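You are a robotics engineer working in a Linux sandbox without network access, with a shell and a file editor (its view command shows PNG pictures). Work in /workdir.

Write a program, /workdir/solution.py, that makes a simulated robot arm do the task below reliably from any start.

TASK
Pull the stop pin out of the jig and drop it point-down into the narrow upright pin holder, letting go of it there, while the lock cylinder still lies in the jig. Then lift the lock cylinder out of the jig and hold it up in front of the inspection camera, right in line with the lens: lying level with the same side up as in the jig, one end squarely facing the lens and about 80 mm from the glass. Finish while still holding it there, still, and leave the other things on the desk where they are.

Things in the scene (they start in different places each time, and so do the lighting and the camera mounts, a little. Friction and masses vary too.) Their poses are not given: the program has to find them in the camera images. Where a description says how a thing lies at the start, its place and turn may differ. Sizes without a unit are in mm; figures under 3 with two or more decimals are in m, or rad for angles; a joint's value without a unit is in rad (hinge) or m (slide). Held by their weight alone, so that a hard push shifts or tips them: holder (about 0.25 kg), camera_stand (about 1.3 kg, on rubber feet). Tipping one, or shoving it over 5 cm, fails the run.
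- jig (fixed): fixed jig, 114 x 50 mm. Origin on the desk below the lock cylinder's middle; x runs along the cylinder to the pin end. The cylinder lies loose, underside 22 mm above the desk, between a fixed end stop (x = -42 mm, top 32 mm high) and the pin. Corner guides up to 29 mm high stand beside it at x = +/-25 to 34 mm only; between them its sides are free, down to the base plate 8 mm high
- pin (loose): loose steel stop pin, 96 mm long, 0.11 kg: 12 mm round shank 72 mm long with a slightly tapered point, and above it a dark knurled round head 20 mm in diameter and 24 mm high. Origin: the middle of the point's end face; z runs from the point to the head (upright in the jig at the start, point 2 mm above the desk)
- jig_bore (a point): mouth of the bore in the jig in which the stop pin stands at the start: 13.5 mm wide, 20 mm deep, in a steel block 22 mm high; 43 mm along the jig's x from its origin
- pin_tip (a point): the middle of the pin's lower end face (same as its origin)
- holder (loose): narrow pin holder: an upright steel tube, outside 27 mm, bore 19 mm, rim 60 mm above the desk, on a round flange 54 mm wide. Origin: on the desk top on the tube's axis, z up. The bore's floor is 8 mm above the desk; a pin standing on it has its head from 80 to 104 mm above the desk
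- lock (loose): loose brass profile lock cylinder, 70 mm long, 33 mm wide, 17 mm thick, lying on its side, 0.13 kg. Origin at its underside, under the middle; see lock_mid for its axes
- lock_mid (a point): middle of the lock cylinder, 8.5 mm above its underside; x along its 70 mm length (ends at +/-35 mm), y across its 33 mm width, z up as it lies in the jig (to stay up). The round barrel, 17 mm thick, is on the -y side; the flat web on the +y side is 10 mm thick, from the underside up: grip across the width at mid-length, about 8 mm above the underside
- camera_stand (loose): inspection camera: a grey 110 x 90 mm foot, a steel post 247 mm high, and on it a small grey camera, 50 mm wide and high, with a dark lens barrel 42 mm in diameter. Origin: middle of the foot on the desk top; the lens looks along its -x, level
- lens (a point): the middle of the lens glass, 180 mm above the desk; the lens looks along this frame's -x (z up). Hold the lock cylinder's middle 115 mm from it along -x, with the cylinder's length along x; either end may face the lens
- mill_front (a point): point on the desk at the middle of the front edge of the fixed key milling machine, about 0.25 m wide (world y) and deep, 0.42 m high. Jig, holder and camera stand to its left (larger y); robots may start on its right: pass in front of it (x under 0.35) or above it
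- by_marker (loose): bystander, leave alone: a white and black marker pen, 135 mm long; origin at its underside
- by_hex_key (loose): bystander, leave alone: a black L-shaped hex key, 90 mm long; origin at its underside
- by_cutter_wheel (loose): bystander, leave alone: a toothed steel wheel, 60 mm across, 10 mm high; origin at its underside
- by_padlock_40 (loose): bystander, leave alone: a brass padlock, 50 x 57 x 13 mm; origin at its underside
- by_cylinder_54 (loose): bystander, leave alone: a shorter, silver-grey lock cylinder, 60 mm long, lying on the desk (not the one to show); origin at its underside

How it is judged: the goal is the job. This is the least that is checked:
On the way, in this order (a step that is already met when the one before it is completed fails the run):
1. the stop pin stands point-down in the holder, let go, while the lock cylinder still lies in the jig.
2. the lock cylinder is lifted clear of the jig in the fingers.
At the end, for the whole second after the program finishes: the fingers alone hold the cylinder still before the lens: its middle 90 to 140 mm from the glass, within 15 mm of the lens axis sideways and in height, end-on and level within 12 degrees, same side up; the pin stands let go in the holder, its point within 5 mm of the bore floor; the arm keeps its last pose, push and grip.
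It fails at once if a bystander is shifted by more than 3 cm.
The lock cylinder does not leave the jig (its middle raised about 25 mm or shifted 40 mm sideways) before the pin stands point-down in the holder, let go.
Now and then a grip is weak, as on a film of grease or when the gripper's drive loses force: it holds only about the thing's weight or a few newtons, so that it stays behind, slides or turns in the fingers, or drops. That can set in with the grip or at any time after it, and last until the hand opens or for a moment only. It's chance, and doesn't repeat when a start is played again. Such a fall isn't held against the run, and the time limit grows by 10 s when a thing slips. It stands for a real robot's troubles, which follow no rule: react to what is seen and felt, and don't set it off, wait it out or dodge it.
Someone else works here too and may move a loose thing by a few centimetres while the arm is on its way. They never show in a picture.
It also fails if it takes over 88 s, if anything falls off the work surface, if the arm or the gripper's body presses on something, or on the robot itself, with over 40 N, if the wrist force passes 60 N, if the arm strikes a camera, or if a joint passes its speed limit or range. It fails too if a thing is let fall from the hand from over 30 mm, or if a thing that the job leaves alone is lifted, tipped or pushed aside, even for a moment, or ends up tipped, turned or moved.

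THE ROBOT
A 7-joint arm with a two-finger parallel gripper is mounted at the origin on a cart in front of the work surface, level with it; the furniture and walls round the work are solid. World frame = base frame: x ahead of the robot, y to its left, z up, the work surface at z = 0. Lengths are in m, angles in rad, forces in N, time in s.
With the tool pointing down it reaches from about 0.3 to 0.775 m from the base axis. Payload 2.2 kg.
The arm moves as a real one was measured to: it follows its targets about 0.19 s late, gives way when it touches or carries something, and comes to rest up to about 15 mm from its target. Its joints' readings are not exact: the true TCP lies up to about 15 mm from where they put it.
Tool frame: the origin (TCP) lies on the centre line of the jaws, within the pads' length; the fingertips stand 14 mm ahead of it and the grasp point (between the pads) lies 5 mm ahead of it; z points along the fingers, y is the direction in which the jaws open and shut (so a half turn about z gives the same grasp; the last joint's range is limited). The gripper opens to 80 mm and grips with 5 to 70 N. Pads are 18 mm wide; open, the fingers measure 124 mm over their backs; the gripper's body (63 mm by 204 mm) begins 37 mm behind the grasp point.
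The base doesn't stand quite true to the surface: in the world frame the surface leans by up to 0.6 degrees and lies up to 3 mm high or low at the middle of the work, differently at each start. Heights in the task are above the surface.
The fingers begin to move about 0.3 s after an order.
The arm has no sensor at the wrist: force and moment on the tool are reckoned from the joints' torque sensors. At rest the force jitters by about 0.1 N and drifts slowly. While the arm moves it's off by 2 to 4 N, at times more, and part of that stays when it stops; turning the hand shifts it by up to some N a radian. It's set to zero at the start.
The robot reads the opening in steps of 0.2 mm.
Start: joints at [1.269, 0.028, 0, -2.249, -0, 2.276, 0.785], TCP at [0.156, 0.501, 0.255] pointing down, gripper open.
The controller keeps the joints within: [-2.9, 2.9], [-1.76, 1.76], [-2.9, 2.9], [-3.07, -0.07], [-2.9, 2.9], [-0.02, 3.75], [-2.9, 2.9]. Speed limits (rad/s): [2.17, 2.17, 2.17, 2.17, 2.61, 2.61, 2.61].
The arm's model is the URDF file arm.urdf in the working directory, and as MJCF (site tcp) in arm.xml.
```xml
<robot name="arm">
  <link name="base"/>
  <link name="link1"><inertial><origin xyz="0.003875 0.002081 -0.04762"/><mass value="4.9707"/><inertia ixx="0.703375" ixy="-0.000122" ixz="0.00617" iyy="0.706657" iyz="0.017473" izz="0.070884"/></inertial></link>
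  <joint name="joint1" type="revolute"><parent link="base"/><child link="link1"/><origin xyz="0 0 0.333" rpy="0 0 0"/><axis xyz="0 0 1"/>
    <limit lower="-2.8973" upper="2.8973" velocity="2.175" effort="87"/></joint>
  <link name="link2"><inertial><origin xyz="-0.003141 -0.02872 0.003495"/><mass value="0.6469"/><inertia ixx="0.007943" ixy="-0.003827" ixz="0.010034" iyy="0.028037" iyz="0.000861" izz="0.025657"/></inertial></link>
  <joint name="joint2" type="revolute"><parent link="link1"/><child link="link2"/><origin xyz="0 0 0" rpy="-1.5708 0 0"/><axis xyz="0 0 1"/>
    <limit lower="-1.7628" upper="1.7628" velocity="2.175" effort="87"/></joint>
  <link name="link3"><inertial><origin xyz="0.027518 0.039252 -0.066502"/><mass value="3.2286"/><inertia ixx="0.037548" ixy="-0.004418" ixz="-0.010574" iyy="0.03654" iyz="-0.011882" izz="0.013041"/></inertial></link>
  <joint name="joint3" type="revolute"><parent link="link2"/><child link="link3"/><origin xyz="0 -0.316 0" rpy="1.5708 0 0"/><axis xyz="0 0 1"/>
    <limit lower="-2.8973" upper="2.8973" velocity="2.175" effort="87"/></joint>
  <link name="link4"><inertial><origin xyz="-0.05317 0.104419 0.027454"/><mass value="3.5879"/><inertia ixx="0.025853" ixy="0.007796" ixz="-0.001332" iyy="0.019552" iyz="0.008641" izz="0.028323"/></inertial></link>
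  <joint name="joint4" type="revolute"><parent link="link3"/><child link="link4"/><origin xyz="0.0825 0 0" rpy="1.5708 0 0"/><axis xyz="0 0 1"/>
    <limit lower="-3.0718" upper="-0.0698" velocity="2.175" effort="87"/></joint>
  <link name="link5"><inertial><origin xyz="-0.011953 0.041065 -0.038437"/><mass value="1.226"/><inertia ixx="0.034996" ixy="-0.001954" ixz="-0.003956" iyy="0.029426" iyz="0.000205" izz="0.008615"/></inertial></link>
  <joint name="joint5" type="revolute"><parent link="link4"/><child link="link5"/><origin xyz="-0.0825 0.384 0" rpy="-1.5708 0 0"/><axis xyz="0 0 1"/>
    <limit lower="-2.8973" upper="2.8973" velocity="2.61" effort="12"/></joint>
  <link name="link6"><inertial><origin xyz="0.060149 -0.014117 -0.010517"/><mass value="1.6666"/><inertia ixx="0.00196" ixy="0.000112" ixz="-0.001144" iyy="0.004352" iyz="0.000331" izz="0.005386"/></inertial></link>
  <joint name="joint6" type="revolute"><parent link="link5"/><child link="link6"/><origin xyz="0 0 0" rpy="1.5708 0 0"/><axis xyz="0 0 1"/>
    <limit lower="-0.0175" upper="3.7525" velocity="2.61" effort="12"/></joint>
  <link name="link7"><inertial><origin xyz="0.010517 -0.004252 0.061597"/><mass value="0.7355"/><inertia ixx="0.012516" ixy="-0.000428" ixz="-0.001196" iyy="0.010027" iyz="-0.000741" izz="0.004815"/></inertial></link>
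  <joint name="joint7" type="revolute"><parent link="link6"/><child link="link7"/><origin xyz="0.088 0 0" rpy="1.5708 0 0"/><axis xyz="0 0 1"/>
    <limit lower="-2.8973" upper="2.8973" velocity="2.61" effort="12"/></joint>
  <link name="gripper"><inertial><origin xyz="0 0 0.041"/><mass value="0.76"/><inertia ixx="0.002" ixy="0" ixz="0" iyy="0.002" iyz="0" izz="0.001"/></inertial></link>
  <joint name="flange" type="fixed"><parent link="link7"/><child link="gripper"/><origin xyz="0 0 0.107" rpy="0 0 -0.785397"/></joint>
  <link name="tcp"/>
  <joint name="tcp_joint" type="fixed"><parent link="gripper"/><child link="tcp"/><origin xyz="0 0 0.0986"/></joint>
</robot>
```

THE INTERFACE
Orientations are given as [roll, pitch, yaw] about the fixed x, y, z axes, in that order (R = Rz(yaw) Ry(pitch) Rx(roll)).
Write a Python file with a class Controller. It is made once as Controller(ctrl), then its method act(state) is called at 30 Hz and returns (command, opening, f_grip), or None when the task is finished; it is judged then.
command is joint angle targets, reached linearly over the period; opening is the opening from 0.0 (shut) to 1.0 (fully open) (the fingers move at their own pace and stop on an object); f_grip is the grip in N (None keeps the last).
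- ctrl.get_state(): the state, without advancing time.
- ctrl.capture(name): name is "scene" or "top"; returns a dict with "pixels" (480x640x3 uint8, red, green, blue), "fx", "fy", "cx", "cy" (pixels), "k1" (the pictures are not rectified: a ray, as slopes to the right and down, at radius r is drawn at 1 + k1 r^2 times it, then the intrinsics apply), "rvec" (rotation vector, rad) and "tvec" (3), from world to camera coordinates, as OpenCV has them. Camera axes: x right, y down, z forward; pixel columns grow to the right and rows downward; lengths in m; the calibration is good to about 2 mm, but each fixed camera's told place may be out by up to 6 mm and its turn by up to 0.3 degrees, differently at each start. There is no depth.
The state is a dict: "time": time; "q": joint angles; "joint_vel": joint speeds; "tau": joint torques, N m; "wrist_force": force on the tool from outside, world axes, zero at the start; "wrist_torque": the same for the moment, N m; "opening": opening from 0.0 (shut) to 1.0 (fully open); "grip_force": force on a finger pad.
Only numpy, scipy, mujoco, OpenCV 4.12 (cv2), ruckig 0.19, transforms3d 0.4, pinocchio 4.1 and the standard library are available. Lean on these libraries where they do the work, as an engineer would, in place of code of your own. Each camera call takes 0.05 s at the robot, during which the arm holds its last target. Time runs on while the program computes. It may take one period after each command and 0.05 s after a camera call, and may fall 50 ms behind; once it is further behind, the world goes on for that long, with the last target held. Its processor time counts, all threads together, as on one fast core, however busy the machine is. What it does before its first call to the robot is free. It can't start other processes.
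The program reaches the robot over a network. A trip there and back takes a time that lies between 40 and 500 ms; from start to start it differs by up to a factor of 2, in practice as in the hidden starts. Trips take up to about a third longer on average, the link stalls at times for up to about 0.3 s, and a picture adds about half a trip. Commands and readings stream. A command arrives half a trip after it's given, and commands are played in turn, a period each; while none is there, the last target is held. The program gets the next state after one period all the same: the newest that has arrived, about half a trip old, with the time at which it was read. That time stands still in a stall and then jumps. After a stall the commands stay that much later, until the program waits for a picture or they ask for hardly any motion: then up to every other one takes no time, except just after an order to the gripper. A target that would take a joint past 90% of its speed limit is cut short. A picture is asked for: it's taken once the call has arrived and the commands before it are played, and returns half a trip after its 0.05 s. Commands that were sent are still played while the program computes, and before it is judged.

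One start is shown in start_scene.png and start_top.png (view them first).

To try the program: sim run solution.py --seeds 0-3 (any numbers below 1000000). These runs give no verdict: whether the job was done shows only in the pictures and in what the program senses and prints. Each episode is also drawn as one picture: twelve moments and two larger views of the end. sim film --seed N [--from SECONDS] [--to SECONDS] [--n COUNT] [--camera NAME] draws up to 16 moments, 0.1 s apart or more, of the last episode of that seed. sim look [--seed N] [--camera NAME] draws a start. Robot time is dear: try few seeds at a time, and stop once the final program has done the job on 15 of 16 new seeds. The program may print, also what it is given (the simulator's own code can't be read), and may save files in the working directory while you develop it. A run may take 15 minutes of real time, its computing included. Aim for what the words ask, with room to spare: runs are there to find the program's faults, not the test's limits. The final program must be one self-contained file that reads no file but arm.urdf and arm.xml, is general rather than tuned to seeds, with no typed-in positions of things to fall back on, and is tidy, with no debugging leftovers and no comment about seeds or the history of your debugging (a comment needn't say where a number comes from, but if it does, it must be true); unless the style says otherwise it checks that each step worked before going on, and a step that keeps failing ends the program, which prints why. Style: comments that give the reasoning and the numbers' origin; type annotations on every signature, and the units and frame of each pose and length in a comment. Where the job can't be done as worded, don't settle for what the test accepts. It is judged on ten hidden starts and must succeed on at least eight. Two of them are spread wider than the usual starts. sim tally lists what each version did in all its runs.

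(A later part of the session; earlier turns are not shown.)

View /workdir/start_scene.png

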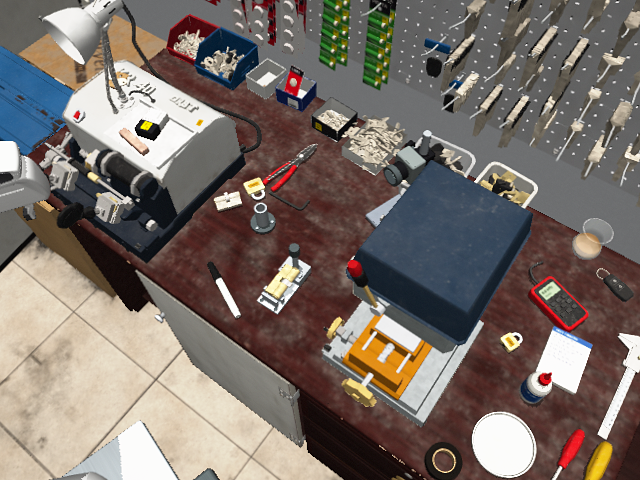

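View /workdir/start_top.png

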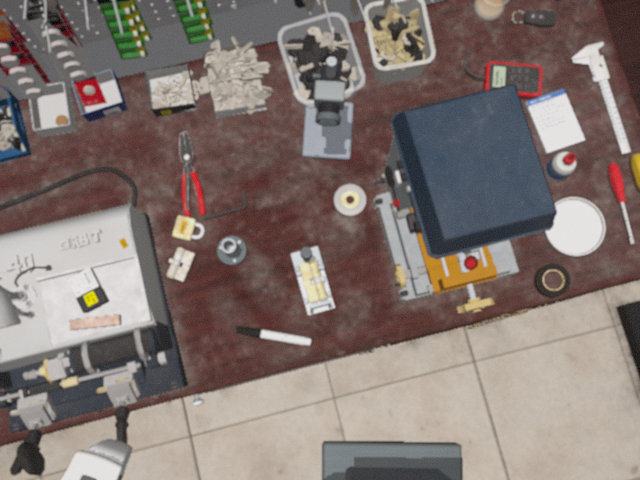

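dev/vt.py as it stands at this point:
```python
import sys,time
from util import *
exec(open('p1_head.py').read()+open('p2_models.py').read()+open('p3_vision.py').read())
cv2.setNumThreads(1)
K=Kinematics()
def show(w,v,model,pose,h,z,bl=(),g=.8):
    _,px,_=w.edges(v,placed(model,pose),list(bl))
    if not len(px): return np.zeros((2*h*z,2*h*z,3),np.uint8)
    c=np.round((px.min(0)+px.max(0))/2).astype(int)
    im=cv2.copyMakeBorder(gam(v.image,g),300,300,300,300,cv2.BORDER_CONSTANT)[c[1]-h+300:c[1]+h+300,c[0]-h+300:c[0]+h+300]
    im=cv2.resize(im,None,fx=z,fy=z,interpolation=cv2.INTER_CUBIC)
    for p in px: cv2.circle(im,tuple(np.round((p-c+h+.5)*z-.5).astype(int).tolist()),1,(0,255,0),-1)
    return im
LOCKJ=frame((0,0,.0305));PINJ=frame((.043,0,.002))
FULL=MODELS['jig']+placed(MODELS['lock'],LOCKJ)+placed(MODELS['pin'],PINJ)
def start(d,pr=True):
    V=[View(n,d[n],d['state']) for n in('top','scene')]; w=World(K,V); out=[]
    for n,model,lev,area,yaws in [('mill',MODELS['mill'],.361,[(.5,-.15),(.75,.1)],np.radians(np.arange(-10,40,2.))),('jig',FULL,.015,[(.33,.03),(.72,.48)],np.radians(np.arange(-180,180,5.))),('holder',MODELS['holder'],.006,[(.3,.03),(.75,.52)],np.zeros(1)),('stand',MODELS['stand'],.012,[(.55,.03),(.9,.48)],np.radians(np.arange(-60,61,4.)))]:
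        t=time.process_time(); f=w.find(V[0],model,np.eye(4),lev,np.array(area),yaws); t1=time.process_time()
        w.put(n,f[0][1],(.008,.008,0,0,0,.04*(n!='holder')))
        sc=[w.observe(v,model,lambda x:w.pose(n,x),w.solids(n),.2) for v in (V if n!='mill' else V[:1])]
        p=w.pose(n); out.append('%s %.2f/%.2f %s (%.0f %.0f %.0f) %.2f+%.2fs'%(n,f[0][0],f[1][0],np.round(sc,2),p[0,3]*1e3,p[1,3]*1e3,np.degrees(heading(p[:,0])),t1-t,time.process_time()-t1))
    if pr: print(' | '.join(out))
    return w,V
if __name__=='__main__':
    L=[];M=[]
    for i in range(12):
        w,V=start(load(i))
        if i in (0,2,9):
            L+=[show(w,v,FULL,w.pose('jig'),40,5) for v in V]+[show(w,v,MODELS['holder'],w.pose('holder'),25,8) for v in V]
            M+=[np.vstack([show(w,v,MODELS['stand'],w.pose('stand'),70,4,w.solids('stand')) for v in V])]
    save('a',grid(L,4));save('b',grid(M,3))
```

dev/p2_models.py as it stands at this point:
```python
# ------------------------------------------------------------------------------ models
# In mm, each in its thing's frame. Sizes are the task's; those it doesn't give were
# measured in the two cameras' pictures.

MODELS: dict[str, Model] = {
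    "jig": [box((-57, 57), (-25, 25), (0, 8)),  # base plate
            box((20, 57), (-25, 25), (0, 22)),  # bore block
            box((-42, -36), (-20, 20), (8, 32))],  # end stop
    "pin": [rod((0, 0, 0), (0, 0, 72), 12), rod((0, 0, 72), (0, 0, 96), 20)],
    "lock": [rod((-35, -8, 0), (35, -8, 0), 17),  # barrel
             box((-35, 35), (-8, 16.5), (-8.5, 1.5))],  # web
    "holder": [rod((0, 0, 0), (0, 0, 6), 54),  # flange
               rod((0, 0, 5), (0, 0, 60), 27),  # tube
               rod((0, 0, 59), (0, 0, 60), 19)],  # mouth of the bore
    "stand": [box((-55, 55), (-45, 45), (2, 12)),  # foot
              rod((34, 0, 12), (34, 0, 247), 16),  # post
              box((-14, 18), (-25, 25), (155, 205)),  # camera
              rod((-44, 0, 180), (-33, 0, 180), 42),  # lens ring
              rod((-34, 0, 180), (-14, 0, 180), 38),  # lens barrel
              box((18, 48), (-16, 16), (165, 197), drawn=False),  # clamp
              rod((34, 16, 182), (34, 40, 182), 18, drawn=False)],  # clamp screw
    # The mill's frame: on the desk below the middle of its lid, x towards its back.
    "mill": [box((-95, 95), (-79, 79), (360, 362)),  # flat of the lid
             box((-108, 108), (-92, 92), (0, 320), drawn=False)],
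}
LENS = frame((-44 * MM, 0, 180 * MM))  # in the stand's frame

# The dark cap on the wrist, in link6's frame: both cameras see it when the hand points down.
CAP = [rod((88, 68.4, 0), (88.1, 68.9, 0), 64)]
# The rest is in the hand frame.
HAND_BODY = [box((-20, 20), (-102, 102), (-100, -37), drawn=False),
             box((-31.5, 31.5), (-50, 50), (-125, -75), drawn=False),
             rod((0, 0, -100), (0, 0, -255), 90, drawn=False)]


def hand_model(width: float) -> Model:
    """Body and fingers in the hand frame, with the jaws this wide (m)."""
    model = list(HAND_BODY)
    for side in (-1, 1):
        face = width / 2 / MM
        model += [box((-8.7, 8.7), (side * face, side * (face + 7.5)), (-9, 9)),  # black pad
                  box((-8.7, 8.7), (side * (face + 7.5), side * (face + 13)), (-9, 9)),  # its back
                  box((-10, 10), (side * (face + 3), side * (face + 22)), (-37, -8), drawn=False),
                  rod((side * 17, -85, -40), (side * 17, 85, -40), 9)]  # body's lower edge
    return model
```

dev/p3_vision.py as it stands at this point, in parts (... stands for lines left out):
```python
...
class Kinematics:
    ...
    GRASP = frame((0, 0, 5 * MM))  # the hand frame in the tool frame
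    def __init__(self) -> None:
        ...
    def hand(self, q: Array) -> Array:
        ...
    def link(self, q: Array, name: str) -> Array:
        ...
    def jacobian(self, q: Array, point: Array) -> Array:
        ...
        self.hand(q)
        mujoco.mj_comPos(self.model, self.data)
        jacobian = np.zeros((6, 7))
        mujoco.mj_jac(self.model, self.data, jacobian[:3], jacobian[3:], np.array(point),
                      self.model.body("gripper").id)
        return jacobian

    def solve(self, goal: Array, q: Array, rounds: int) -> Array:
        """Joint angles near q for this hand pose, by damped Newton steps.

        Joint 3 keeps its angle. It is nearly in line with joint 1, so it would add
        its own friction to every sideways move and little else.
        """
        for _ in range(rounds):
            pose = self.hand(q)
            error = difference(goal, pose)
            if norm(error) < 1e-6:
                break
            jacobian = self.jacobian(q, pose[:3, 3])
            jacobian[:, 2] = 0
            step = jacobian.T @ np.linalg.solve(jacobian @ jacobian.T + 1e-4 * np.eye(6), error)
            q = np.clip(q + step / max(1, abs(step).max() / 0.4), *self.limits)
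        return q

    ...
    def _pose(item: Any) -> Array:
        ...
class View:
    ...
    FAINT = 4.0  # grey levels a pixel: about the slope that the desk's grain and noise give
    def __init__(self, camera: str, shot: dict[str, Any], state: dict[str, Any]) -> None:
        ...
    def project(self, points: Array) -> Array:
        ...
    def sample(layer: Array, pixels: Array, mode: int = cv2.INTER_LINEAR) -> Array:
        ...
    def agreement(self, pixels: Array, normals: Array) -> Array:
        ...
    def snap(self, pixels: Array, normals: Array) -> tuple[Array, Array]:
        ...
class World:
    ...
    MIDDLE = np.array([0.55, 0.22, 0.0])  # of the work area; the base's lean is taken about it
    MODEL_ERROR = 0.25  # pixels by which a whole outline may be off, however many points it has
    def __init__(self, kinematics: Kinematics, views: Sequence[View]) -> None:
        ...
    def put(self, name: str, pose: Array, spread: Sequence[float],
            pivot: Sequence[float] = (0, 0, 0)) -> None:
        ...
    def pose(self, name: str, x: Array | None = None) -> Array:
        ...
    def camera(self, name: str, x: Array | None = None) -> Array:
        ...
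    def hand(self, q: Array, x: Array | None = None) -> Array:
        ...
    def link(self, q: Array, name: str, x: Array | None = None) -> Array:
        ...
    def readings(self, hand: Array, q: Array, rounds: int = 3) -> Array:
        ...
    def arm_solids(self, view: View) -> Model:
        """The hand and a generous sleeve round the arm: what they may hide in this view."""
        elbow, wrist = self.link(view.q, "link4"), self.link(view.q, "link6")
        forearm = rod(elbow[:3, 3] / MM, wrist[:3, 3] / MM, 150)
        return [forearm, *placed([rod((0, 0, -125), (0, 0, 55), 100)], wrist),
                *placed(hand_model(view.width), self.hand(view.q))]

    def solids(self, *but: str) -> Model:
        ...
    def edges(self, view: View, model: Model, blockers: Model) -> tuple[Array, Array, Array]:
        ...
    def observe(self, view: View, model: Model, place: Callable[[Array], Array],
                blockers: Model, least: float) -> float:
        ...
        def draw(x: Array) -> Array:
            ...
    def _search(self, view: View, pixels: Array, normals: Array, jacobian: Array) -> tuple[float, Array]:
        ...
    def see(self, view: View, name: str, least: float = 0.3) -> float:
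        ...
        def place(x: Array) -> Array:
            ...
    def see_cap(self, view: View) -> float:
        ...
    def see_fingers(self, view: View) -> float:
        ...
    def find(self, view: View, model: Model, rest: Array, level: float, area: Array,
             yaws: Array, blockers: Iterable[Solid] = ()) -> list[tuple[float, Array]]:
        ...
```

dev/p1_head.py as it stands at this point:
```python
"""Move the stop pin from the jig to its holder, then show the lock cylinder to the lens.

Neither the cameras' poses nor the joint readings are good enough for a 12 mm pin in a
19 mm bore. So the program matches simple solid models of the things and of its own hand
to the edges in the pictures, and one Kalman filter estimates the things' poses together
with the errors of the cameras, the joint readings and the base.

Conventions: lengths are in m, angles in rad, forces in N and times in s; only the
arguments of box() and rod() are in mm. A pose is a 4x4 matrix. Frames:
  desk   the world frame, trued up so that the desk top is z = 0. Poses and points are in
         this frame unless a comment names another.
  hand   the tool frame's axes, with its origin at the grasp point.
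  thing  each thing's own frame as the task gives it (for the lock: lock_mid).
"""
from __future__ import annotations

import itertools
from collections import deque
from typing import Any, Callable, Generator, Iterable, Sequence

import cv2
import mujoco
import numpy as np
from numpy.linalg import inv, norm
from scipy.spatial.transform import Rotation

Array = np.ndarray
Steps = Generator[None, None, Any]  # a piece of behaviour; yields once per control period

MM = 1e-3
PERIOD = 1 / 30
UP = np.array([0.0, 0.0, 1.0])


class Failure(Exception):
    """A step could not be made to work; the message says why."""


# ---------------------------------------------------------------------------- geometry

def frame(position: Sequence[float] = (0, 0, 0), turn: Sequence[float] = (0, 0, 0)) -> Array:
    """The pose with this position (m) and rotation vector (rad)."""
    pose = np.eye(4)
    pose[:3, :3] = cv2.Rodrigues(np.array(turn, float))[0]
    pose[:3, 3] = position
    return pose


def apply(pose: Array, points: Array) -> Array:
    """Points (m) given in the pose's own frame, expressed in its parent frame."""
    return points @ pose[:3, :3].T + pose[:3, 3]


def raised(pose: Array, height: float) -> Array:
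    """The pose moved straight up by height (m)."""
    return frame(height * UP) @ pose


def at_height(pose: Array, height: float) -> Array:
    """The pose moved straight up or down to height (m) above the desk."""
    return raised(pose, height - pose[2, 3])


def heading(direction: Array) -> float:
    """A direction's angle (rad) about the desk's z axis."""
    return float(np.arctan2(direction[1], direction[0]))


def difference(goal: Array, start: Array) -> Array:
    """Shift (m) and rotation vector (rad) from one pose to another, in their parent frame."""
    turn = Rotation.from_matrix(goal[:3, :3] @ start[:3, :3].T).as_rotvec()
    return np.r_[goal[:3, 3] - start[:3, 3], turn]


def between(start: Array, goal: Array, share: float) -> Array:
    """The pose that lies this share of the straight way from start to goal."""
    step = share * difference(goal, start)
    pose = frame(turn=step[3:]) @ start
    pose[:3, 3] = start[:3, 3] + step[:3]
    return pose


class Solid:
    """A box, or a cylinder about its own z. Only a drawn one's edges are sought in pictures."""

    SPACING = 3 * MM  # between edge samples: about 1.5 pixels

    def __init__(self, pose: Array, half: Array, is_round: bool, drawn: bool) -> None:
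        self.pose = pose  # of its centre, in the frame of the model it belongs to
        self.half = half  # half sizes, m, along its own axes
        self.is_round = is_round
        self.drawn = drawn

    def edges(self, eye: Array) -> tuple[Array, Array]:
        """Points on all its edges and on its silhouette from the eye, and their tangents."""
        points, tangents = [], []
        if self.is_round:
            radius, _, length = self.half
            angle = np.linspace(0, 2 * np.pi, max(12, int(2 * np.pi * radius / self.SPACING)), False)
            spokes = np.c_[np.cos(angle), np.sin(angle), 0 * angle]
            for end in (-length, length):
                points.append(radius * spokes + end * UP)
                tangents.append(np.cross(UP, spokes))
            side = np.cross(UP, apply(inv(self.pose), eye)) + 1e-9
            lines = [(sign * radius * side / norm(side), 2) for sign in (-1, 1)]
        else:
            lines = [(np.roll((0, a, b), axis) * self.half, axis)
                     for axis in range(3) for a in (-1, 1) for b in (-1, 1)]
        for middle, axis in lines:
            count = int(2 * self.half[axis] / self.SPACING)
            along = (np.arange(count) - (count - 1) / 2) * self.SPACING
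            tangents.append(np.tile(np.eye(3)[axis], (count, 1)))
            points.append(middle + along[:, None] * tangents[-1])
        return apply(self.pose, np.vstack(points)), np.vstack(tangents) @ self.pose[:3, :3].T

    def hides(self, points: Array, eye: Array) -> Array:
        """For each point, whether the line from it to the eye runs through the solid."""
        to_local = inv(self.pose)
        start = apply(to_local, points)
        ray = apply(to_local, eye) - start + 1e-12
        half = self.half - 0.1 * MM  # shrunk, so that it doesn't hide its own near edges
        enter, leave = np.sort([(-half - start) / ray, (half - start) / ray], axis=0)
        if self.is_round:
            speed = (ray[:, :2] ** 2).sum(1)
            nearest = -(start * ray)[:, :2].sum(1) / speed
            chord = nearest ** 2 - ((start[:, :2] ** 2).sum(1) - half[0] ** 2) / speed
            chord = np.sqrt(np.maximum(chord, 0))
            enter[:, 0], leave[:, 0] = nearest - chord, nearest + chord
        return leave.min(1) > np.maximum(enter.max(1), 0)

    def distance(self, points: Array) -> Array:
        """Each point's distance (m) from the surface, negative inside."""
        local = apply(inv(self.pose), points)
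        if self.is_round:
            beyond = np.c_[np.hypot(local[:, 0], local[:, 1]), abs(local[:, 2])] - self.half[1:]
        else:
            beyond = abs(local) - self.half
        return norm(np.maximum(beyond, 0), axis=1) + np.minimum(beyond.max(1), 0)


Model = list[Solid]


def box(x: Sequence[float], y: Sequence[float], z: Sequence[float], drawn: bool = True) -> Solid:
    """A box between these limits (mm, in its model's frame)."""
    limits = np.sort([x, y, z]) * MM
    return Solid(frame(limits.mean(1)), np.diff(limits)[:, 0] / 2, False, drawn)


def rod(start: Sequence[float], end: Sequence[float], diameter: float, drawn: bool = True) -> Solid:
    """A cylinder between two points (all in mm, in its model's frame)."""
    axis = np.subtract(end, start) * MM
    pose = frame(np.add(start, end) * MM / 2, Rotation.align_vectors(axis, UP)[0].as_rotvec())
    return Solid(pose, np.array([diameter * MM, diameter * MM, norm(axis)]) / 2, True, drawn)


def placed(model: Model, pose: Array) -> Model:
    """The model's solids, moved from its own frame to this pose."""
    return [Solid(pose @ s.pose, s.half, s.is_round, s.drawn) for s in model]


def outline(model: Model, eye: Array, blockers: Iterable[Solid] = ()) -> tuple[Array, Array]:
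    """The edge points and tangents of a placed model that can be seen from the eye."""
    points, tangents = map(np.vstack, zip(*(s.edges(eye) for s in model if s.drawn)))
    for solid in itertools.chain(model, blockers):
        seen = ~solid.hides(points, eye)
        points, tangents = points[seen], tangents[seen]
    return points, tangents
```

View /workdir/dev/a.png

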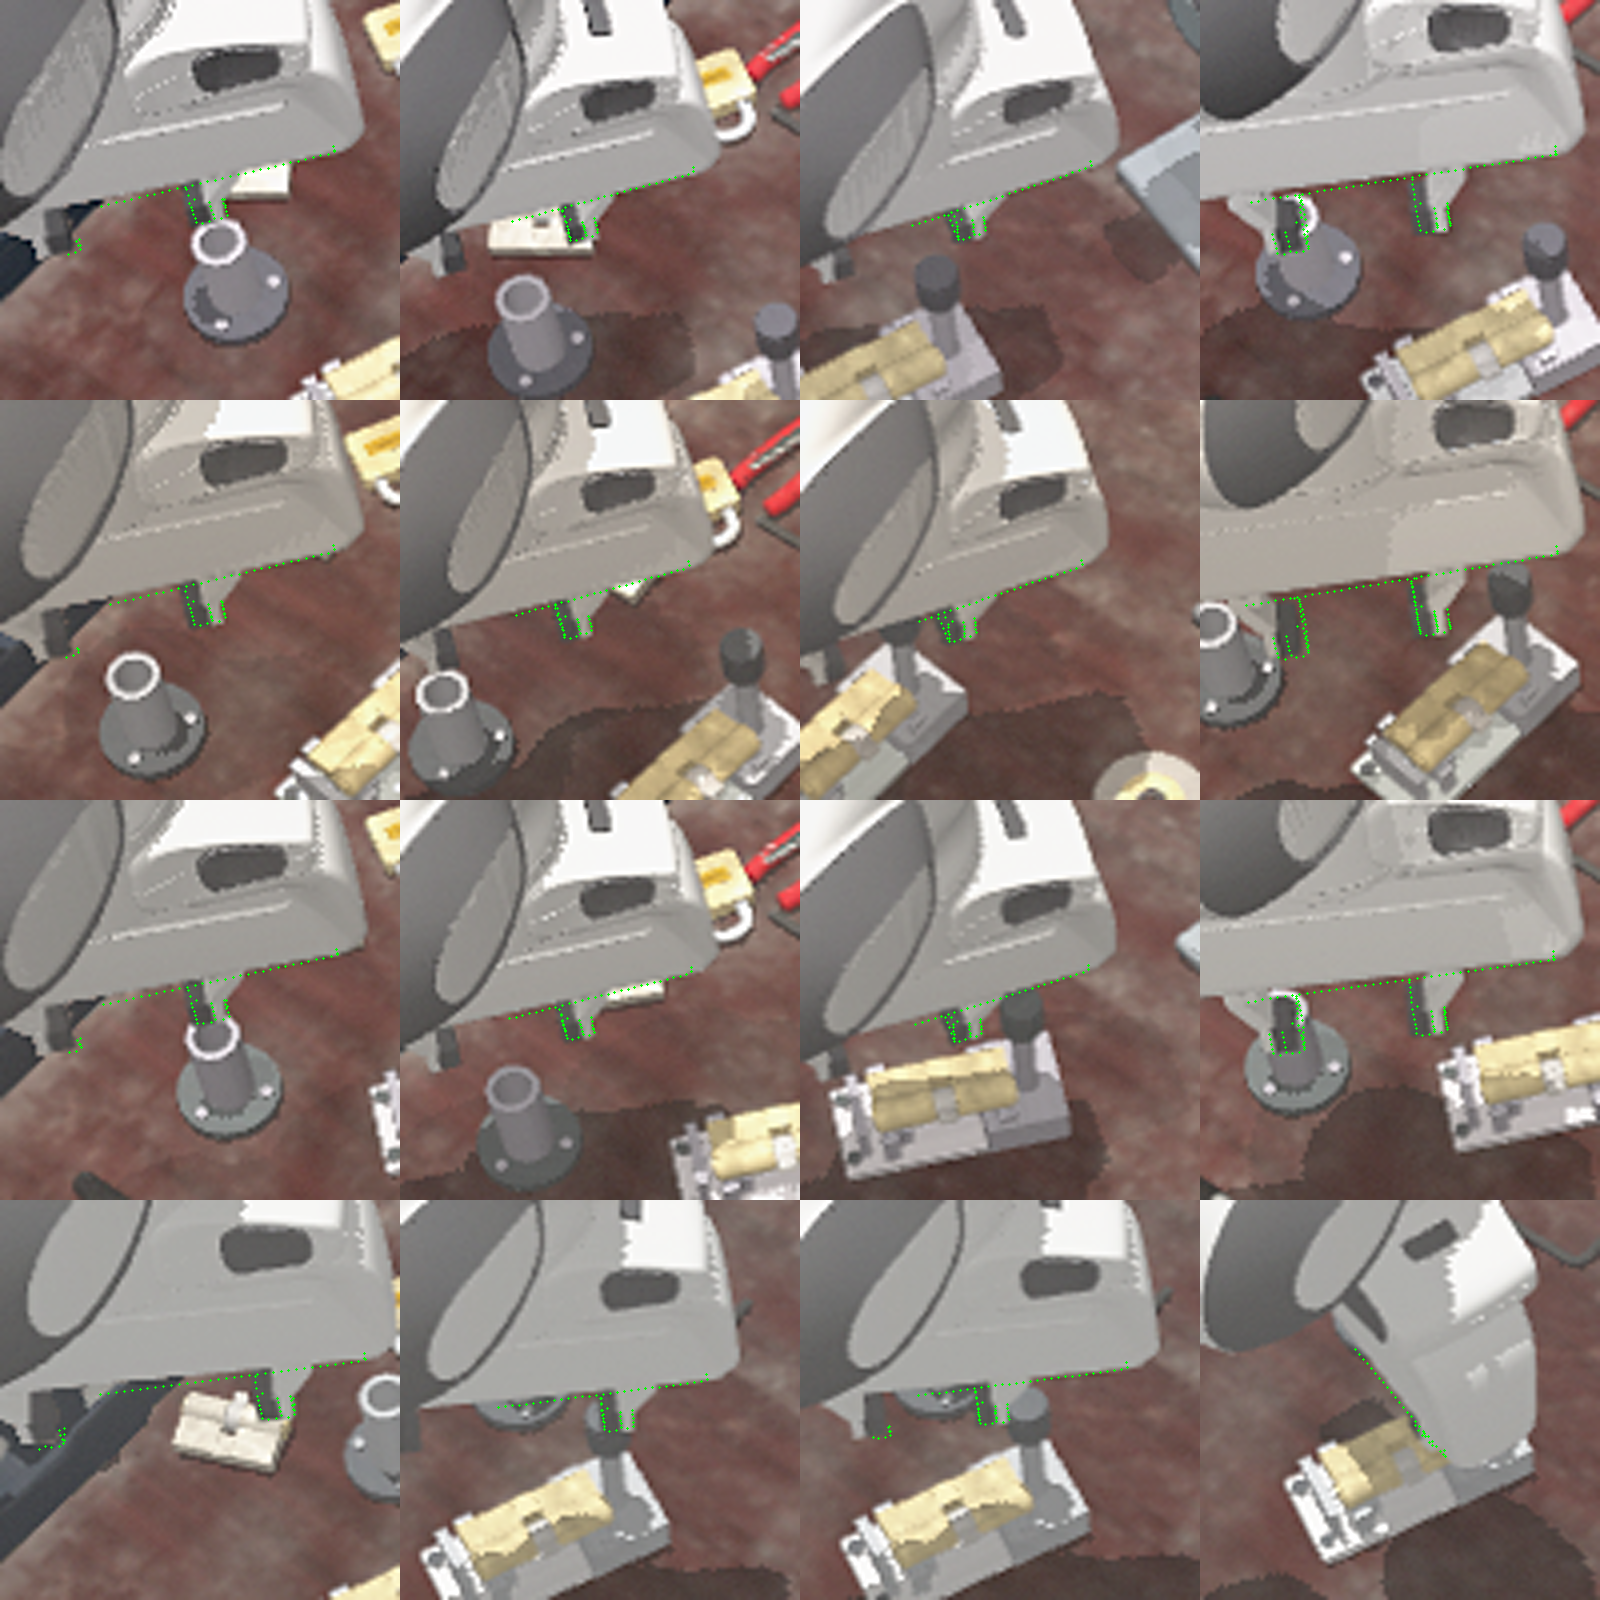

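```bash
cd /workdir/dev; python - <<'E'
s=open('p2_models.py').read()
s=s.replace("box((-57, 57)","box((-54, 60)").replace("box((20, 57)","box((19, 60)").replace("(-20, 20), (8, 32)","(-19, 19), (8, 32)").replace("(0, 0, 6), 54","(0, 0, 7), 54")
s=s.replace("(-45, 45), (2, 12)","(-45, 45), (4, 10)").replace("rod((34, 0, 12), (34, 0, 247)","rod((35, 0, 9), (35, 0, 247)").replace("(-44, 0, 180)","(-43, 0, 180)").replace("-44 * MM","-43 * MM").replace("180), 38)","180), 37)")
open('p2_models.py','w').write(s)
s=open('p3_vision.py').read()
s=s.replace("rod((0, 0, -125), (0, 0, 55), 100)","rod((0, 0, -125), (0, 0, 42), 94)")
open('p3_vision.py','w').write(s)
s=open('capfit.py').read()
s=s.replace("z[7:]*.7]","z[7:]*.7,[(D[k][0].hand(D[k][1][-1].q,D[k][2]+Ls[k]@z[7+k*n:7+k*n+n])[2,3]*1e3-9.4)*1.5 for k in range(3)]]")
open('capfit.py','w').write(s)
E
OMP_NUM_THREADS=1 python capfit.py | tail -8 &
cat > p4_servo.py <<'E'
# ------------------------------------------------------------------------------- servo

class Servo:
    """Turns wanted joint readings into targets that the soft, sticky joints will follow.

    The constants come from fitting a simulated arm to logged moves: springs and dampers at
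    the joints and at the flange, dry friction, and a steady torque error.
    """

    JOINT_SPRING = np.diag([37, 23, 53, 22, 24, 24, 7.2])  # N m/rad
    JOINT_DAMPER = np.diag([5.2, 6.0, 6.4, 4.7, 2.5, 2.3, 0.9])  # N m s/rad
    FLANGE_SPRING = np.diag([400] * 3 + [12] * 3)  # N/m, N m/rad
    FLANGE_DAMPER = np.diag([39] * 3 + [1.7] * 3)  # N s/m, N m s/rad
    FRICTION = np.array([0.78, 0.95, 0.90, 0.62, 0.61, 0.69, 0.25])  # N m
    BIAS = np.array([-0.34, 1.49, -0.26, -0.83, -0.08, -0.04, 0.04])  # N m
    LAG = 5  # periods from a command to the reading that shows it

    def __init__(self, kinematics: Kinematics, q: Array) -> None:
        self.kinematics = kinematics
        self.wanted = q.copy()
        self.history = deque([q.copy()] * self.LAG, self.LAG)
        self.friction = np.zeros(7)  # N m, fed forward along each joint's last motion
        self.trim = np.zeros(7)  # N m, integral action
        self.load = 0.0  # weight in the hand, N
        self.trimming = True
        self.read_at = -1.0

    def command(self, state: dict[str, Any]) -> Array:
        step = self.wanted - self.history[-1]
        flange = self.kinematics.link(self.wanted, "gripper")[:3, 3]
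        jacobian = self.kinematics.jacobian(self.wanted, flange)
        spring = self.JOINT_SPRING + jacobian.T @ self.FLANGE_SPRING @ jacobian
        damper = self.JOINT_DAMPER + jacobian.T @ self.FLANGE_DAMPER @ jacobian
        slide = 1 - np.exp(-abs(step) / 0.0007)
        self.friction += slide * (0.9 * self.FRICTION * np.sign(step) - self.friction)
        # At speed the error is mostly the link's jitter, and in a stall it is stale.
        slow = abs(self.wanted - self.history[0]).max() < 0.2 * self.LAG * PERIOD
        if self.trimming and slow and state["time"] > self.read_at:
            error = np.linalg.pinv(jacobian) @ jacobian @ (self.history[0] - state["q"])
            error /= max(1, abs(error).max() / 0.01)
            self.trim += 1.2 * PERIOD * spring @ error
            self.trim = np.clip(self.trim, -self.FRICTION, self.FRICTION)
            # A stuck joint has to be taken across its whole dead band, however small its error.
            stuck = abs(state["joint_vel"]) < 0.008
            self.friction += 2.5 * PERIOD * self.FRICTION * stuck * np.clip(error / 0.002, -1, 1)
            self.friction = np.clip(self.friction, -self.FRICTION, self.FRICTION)
        self.read_at = state["time"]
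        self.history.append(self.wanted.copy())
        torque = damper @ step / PERIOD + self.friction + self.trim - self.BIAS + self.load * jacobian[2]
        return self.wanted + np.linalg.solve(spring, torque)


E
cat > st.py <<'E'
from vt import *
src=open('p4_servo.py').read()
X=np.load('servo.npy')
def run(src,seed):
    g=dict(globals());exec(src,g);rng=np.random.default_rng(seed)
    p=np.exp(X[:25]+rng.normal(0,.08,25));b=X[25:32]+rng.normal(0,.12,7)*p[18:25]
    m=mujoco.MjModel.from_xml_path('arm.xml');d=mujoco.MjData(m)
    dn=lambda x,y,z,a:frame((x,y,z),a*UP)@np.diag([1.,-1,-1,1])
    q=K.solve(dn(.45,.3,.22,1.1),np.array([.6,0,0,-2.2,0,2.2,.3]),40);v=np.zeros(7);s=g['Servo'](K,q)
    dl=rng.integers(14,22);C=deque([q.copy()]*dl);t=0;E=[];marks=[];H=[]
    def tick():
        nonlocal q,v,t
        t+=PERIOD;c=s.command(dict(time=t,q=q,joint_vel=v+rng.normal(0,.002,7)));c0=C[-1];H.append(s.wanted)
        J=K.jacobian(q,K.link(q,'gripper')[:3,3]);A=J[:3].T@J[:3];B=J[3:].T@J[3:]
        Kk=np.diag(p[:7])+p[14]*A+p[15]*B;D=np.diag(p[7:14])+p[16]*A+p[17]*B
        d.qpos[:]=q;mujoco.mj_forward(m,d);M=np.zeros((7,7))
        for j in range(7): mujoco.mj_mulM(m,d,M[j],np.eye(7)[j])
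        for k in range(4):
            C.append(c0+(c-c0)*(k+1)/4);r=M@v*120+Kk@(C.popleft()-q)+b
            for it in range(5): v=np.linalg.solve(M*120+D+Kk/240+np.diag(p[18:25]/np.sqrt(v*v+1e-8)),r)
            q=q+v/120
        tip=np.array([0,0,.084]);E.append((apply(K.hand(q),tip)-apply(K.hand(H[max(-len(H),-1-round(dl/4))]),tip))*1e3)
    for goal,T,wt in [((.54,.27,.14,1.1),1.2,.6),((.541,.268,.086,1.1),1.2,1.),((.541,.268,.17,1.1),1.5,.1),((.44,.36,.18,1.25),1.4,1.),((.443,.362,.152,1.25),.8,1.),((.443,.362,.092,1.25),1.6,.5),((.443,.362,.17,1.25),1,.5),((.46,.35,.17,1.25),.6,1.5)]:
        a=K.hand(s.wanted);n=int(T*30)
        for i in range(1,n+1):
            u=i/n;s.wanted=K.solve(between(a,dn(*goal),u**3*(10-15*u+6*u*u)),s.wanted,3);tick()
        for i in range(int(wt*30)): tick()
        marks.append(norm(E[-1]))
    return np.array(E),marks
for nm,s2 in [('base',src),('nostuck',src.replace('2.5 * PERIOD','0 * PERIOD')),('hi',src.replace('2.5 * PERIOD','5 * PERIOD')),('ki2',src.replace('1.2 * PERIOD','2.2 * PERIOD'))]:
    R=[run(s2,i) for i in range(6)];print(nm,np.mean([r[1] for r in R],0),np.max([r[1] for r in R],0))
    if nm=='base': save('b',np.vstack([plot([(np.arange(len(E))/30,np.clip(E[:,j],-6,6)) for j in range(3)]) for E,_ in R]))
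E
OMP_NUM_THREADS=1 python st.py; wait
```

View /workdir/dev/b.png

```text
base [6.06 1.03 4.84 1.34 3.47 1.74 6.07 2.26] [7.24 1.81 5.92 2.67 5.05 2.5  7.01 3.07]
nostuck [6.85 1.36 4.96 1.99 4.52 1.79 6.13 3.03] [7.71 2.23 6.04 3.8  6.44 2.25 7.   3.42]
hi [5.24 1.43 4.77 2.94 1.63 2.51 5.76 1.89] [6.95 2.87 5.81 3.75 2.21 3.83 6.86 2.41]
ki2 [6.04 1.76 4.59 1.66 3.41 3.12 6.42 2.04] [7.23 2.52 5.69 2.24 4.14 4.1  7.9  2.59]
[88.037, 72.321, 2.338, 0.208, 34.432, 33.443, -0.035] 0.14321348467479697
[88.159, 72.254, 2.353, 0.212, 34.61, 33.44, -0.038] 0.1478260746807203
[0.17 0.11 0.13 0.12 0.13 0.15 0.15 0.18 0.13 0.18 0.27 0.12 0.16 0.15 0.13 0.14 0.12 0.14 0.16 0.17 0.13 0.13 0.12 0.18 0.14 0.17 0.14 0.23 0.27 0.11 0.15 0.15 0.16 0.15 0.2  0.14 0.15 0.19 0.14
 0.11 0.14 0.24 0.21 0.18 0.13 0.23 0.3  0.11 0.16 0.12 0.16 0.15 0.16 0.14 0.16 0.14 0.12 0.13 0.12 0.13 0.13 0.13 0.14 0.13 0.15 0.13 0.3  0.27 0.16 0.14 0.15 0.15 0.32 0.02 0.14 0.14 0.15 0.14]
[ 1.03  7.55  6.34 -1.17  1.53 -1.25 -0.    0.    0.   -3.42  0.49 -3.17 -0.   -0.14  0.49  1.17 -2.05 -1.04  0.95 -0.51 -0.5  -0.25 -0.34 -1.98  1.39] 9.109248696077378 tip z 0.645794921143457 [-4.55  2.83 -7.84]
[ 0.36  6.62  3.01 -1.83  0.   -0.12  0.   -0.    0.   -1.44  0.78 -1.36 -0.   -0.16  0.84 -2.02 -0.78 -3.67  3.08 -1.45  0.48 -0.54  1.44 -0.27 -0.26] 5.327851111219264 tip z 0.5021809006423563 [-3.65  0.78 -5.34]
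[ 0.19  8.11  5.06 -4.27  2.08 -0.34 -0.    0.    0.   -3.11  3.03 -3.38 -0.    2.49 -1.26  3.64 -0.59  1.21  2.57  0.92 -4.16 -4.82  1.28  0.36 -4.27] 18.976561211937504 tip z 0.5475979456072597 [-5.78  1.13 -8.73]
[-1.92  7.05  3.25 -3.59  1.23 -3.4   0.   -0.   -0.   -0.62 -1.77 -0.84 -0.   -0.19 -1.76  4.27 -3.32  4.51 -2.17  2.67  3.82  0.65  0.88 -0.89 -0.02] 9.32971874393579 tip z 163.2650184692242 [-3.54 -0.85 -5.92]
```

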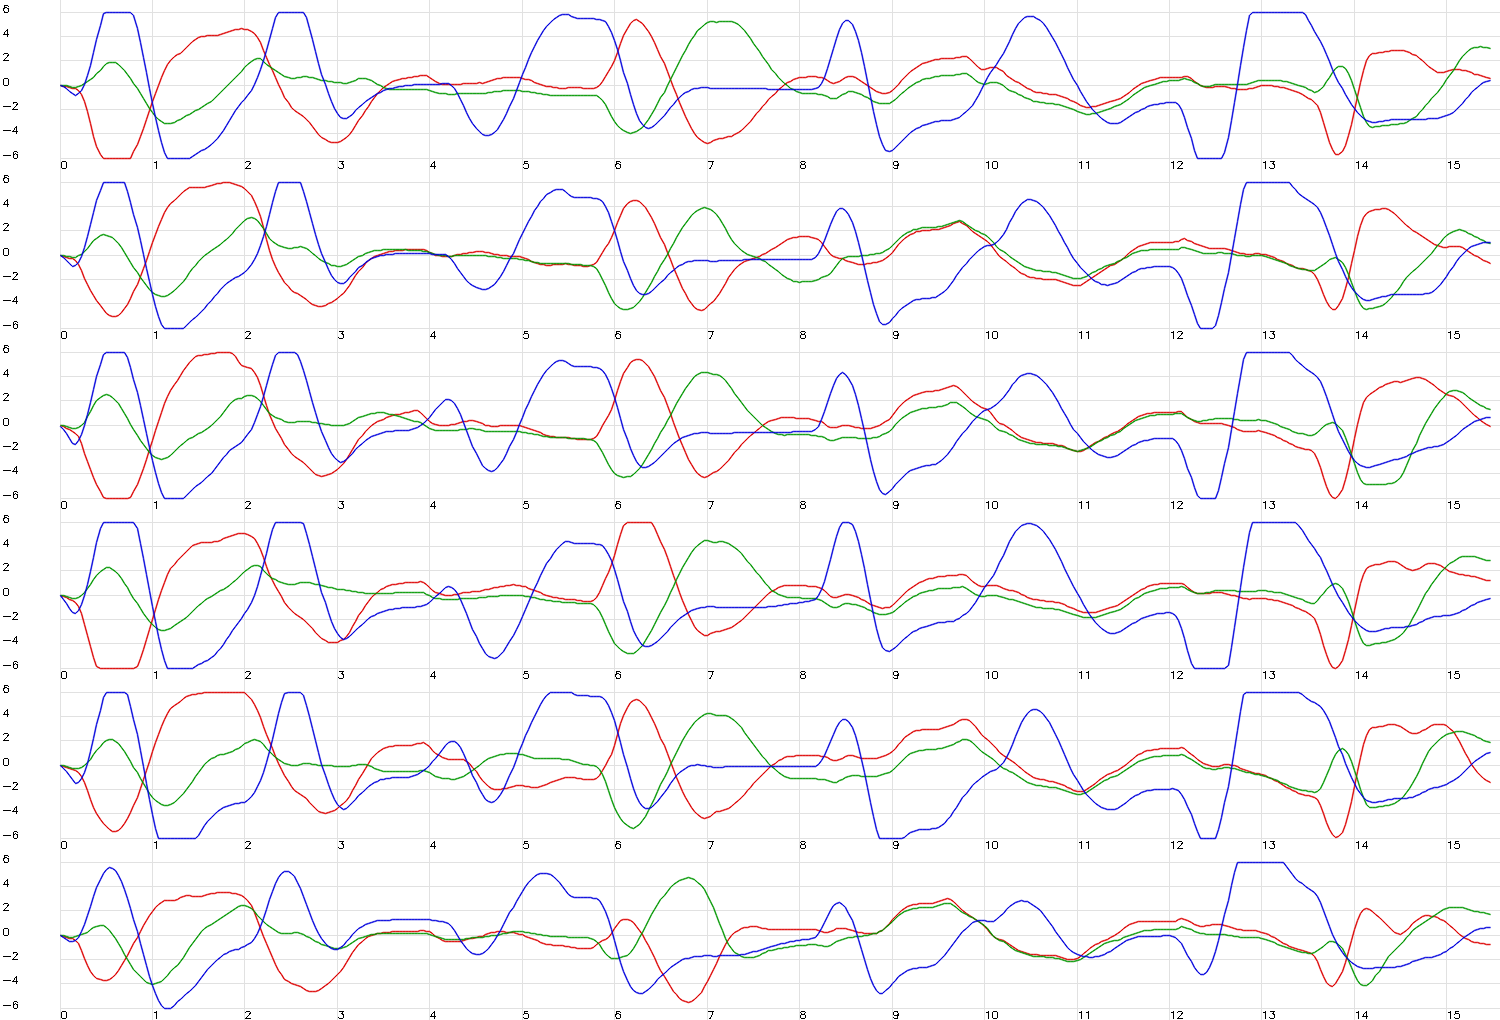

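```bash
cd /workdir/dev; python - <<'E'
s=open('p3_vision.py').read()
s=s.replace('''    def solve(self, goal''','''    def inertial_torque(self, q: Array, acceleration: Array) -> Array:
        """The joint torques (N m) that give this acceleration (rad/s^2), gravity apart."""
        self.data.qpos[:] = q
        mujoco.mj_fwdPosition(self.model, self.data)
        torque = np.zeros(7)
        mujoco.mj_mulM(self.model, self.data, torque, acceleration)
        return torque

    def solve(self, goal''')
open('p3_vision.py','w').write(s)
s=open('p4_servo.py').read()
s=s[:s.index("    LAG = 5")]+'''    LAGS = np.arange(3, 13, 0.125)  # periods that may pass from a command to its reading

    def __init__(self, kinematics: Kinematics, q: Array) -> None:
        self.kinematics = kinematics
        self.wanted = q.copy()
        self.history = deque([q.copy()] * 14, 14)  # what was wanted before, newest first
        self.friction = np.zeros(7)  # N m, fed forward along each joint's last motion
        self.trim = np.zeros(7)  # N m, integral action
        self.load = 0.0  # weight in the hand, N
        self.trimming = True
        self.read_at = -1.0

    def command(self, state: dict[str, Any]) -> Array:
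        self.history.appendleft(self.wanted.copy())
        past = np.array(self.history)
        step = past[0] - past[1]
        acceleration = np.clip((step - past[1] + past[2]) / PERIOD ** 2, -4, 4)
        flange = self.kinematics.link(self.wanted, "gripper")[:3, 3]
        jacobian = self.kinematics.jacobian(self.wanted, flange)
        spring = self.JOINT_SPRING + jacobian.T @ self.FLANGE_SPRING @ jacobian
        damper = self.JOINT_DAMPER + jacobian.T @ self.FLANGE_DAMPER @ jacobian
        slide = 1 - np.exp(-abs(step) / 0.0007)
        self.friction += slide * (0.95 * self.FRICTION * np.sign(step) - self.friction)
        if self.trimming and state["time"] > self.read_at:  # in a stall the reading is stale
            # The lag varies, so the error is taken from the nearest point of the recent path.
            errors = make_interp_spline(range(len(past)), past, 1)(self.LAGS) - state["q"]
            error = errors[(errors @ spring * errors).sum(1).argmin()]
            error = np.linalg.pinv(jacobian) @ jacobian @ error  # the elbow may be where it likes
            error /= max(1, abs(error).max() / 0.01)
            self.trim += 1.2 * PERIOD * spring @ error
            self.trim = np.clip(self.trim, -self.FRICTION, self.FRICTION)
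            # A stuck joint has to be taken across its whole dead band, however small its error.
            stuck = abs(state["joint_vel"]) < 0.008
            self.friction += 2.5 * PERIOD * self.FRICTION * stuck * np.clip(error / 0.002, -1, 1)
            self.friction = np.clip(self.friction, -self.FRICTION, self.FRICTION)
        self.read_at = state["time"]
        torque = (self.kinematics.inertial_torque(self.wanted, acceleration) + damper @ step / PERIOD
                  + self.friction + self.trim - self.BIAS + self.load * jacobian[2])
        return self.wanted + np.linalg.solve(spring, torque)


'''
open('p4_servo.py','w').write(s)
s=open('p1_head.py').read()
s=s.replace("from scipy.spatial","from scipy.interpolate import make_interp_spline\nfrom scipy.spatial")
open('p1_head.py','w').write(s)
s=open('st.py').read()
s=s.replace("('hi',src.replace('2.5 * PERIOD','5 * PERIOD'))","('lo',src.replace('2.5 * PERIOD','1.2 * PERIOD'))")
open('st.py','w').write(s)
E
OMP_NUM_THREADS=1 python st.py
```

```text
base [1.19 0.4  0.63 0.39 0.9  0.71 1.21 0.99] [2.37 0.86 0.78 0.73 1.49 1.16 2.36 1.88]
nostuck [1.21 0.55 0.68 0.4  0.87 0.6  1.01 2.5 ] [2.41 1.21 1.03 0.7  1.22 1.31 2.18 3.49]
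lo [1.19 0.41 0.63 0.42 0.88 0.68 1.09 0.99] [2.41 0.8  0.86 0.82 1.37 1.29 2.32 1.58]
ki2 [1.38 0.39 0.71 0.89 0.96 1.8  1.55 1.79] [2.49 0.56 1.25 1.14 1.65 2.86 2.88 3.09]
```

```bash
cd /workdir/dev; python - <<'E'
s=open('p2_models.py').read()
a=s.index("CAP = ");b=s.index("# The rest")
s=s[:a]+'''# Its slanted, slightly oval rim was fitted to pictures of the arm in many poses.
CAP = placed([rod((0, 0, 0), (0, 0.3, 0), 66.9)],
             frame(np.array([88.2, 72.0, 2.3]) * MM, (0.038, 0, -0.212)) @ np.diag([1.035, 1, 1, 1]))
'''+s[b:]
open('p2_models.py','w').write(s)
s=open('p4_servo.py').read().replace("2.5 * PERIOD","1.8 * PERIOD");open('p4_servo.py','w').write(s)
E
cat > touch_tail.py <<'E'
import pickle
DOWN=np.diag([1.,-1,-1,1])
class Controller:
    def __init__(s,ctrl):
        cv2.setNumThreads(1); s.K=Kinematics(); s.c=ctrl; s.g=s.run(); s.sv=None; s.log=[]; s.op=0.
    def act(s,st):
        s.st=st
        if s.sv is None: s.sv=Servo(s.K,st['q'])
        try: next(s.g)
        except StopIteration:
            pickle.dump(s.log,open('/workdir/data/touch.pkl','wb')); return None
        c=s.sv.command(st); s.log.append((st,c,s.sv.wanted)); return c,s.op,20
    def view(s,n): return View(n,s.c.capture(n),s.c.get_state())
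    def move(s,goal,T):
        a=s.w.hand(s.sv.wanted);n=int(T*30)
        for i in range(1,n+1):
            u=i/n;s.sv.wanted=s.w.readings(between(a,goal,u**3*(10-15*u+6*u*u)),s.sv.wanted);yield
    def run(s):
        V=[s.view('top'),s.view('scene')]; w=s.w=World(s.K,V)
        for n,lev,area,yaws in [('mill',.361,[(.5,-.15),(.75,.1)],np.radians(np.arange(-10,40,2.))),('holder',.006,[(.3,.03),(.75,.52)],np.zeros(1)),('stand',.012,[(.55,.03),(.9,.48)],np.radians(np.arange(-60,61,4.)))]:
            f=w.find(V[0],MODELS[n],np.eye(4),lev,np.array(area),yaws); w.put(n,f[0][1],(.008,.008,0,0,0,.04*(n!='holder')))
            for v in (V if n!='mill' else V[:1]): w.see(v,n)
        P=lambda x,y,z: w.pose('mill')@frame((x*MM,y*MM,z*MM))@DOWN
        yield from s.move(P(-140,260,200),2.6)
        for i in range(20): yield
        print(w.see_cap(s.view('top')),w.see_cap(s.view('scene')))
        for x,z,ye in [(-130,180,140),(-90,180,140),(-50,180,140),(-10,180,140),(35,180,140),(-30,100,140),(-90,100,140),(-50,30,150),(-100,30,150),(-145,30,150)]:
            yield from s.move(P(x,238,z),1.)
            for i in range(10): yield
            f0=s.st['wrist_force'].copy();y=238.;s.sv.trimming=False;v=0
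            while y>ye and norm(s.st['wrist_force']-f0)<6:
                v=min(v+.2,1.1);y-=v;s.sv.wanted=w.readings(P(x,y,z),s.sv.wanted);yield
            h=inv(w.pose('mill'))@w.hand(s.st['q']);print(round(s.st['time'],1),x,z,'hand at',np.round(h[:3,3]*1e3),'F',np.round(w.pose('mill')[:3,:3].T@(s.st['wrist_force']-f0),1))
            yield from s.move(P(x,238,z),.9); s.sv.trimming=True
E
cat p1_head.py p2_models.py p3_vision.py p4_servo.py touch_tail.py > touch.py; cd ..; sim run dev/touch.py --seeds 10
```

```text
seed 10: ran (52.63 s, 0.49 s of it while the program computed)
  peaks (forces smoothed over 0.04 s; joint_speed as a share of its limit): {'wrist_N': 10.92, 'joint_speed': 0.31}
  printed:
    0.9552287459373474 0.9077556729316711
    8.9 -130 180 hand at [-133.  149.  176.] F [-2.6  1.3 -3. ]
    13.3 -90 180 hand at [-90. 182. 181.] F [-0.9  6.5 -1.3]
    17.7 -50 180 hand at [-50. 186. 180.] F [-0.9  6.3 -0.4]
    22.2 -10 180 hand at [ -9. 185. 180.] F [-0.3  6.1  0.4]
    26.6 35 180 hand at [ 36. 184. 180.] F [-0.7  6.2  0.3]
    31.2 -30 100 hand at [-30. 173. 101.] F [ 0.1  8.8 -2.1]
    35.9 -90 100 hand at [-90. 170. 101.] F [-1.8 11.1  1.8]
    40.9 -50 30 hand at [-50. 166.  30.] F [-1.1  5.6  2.1]
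    45.6 -100 30 hand at [-100.  167.   31.] F [-1.8 10.7  1.6]
    50.3 -145 30 hand at [-144.  168.   31.] F [-1.   6.1 -0.6]
seed 10 drawn, picture: /workdir/pics/film_17_10.png
1 run
```

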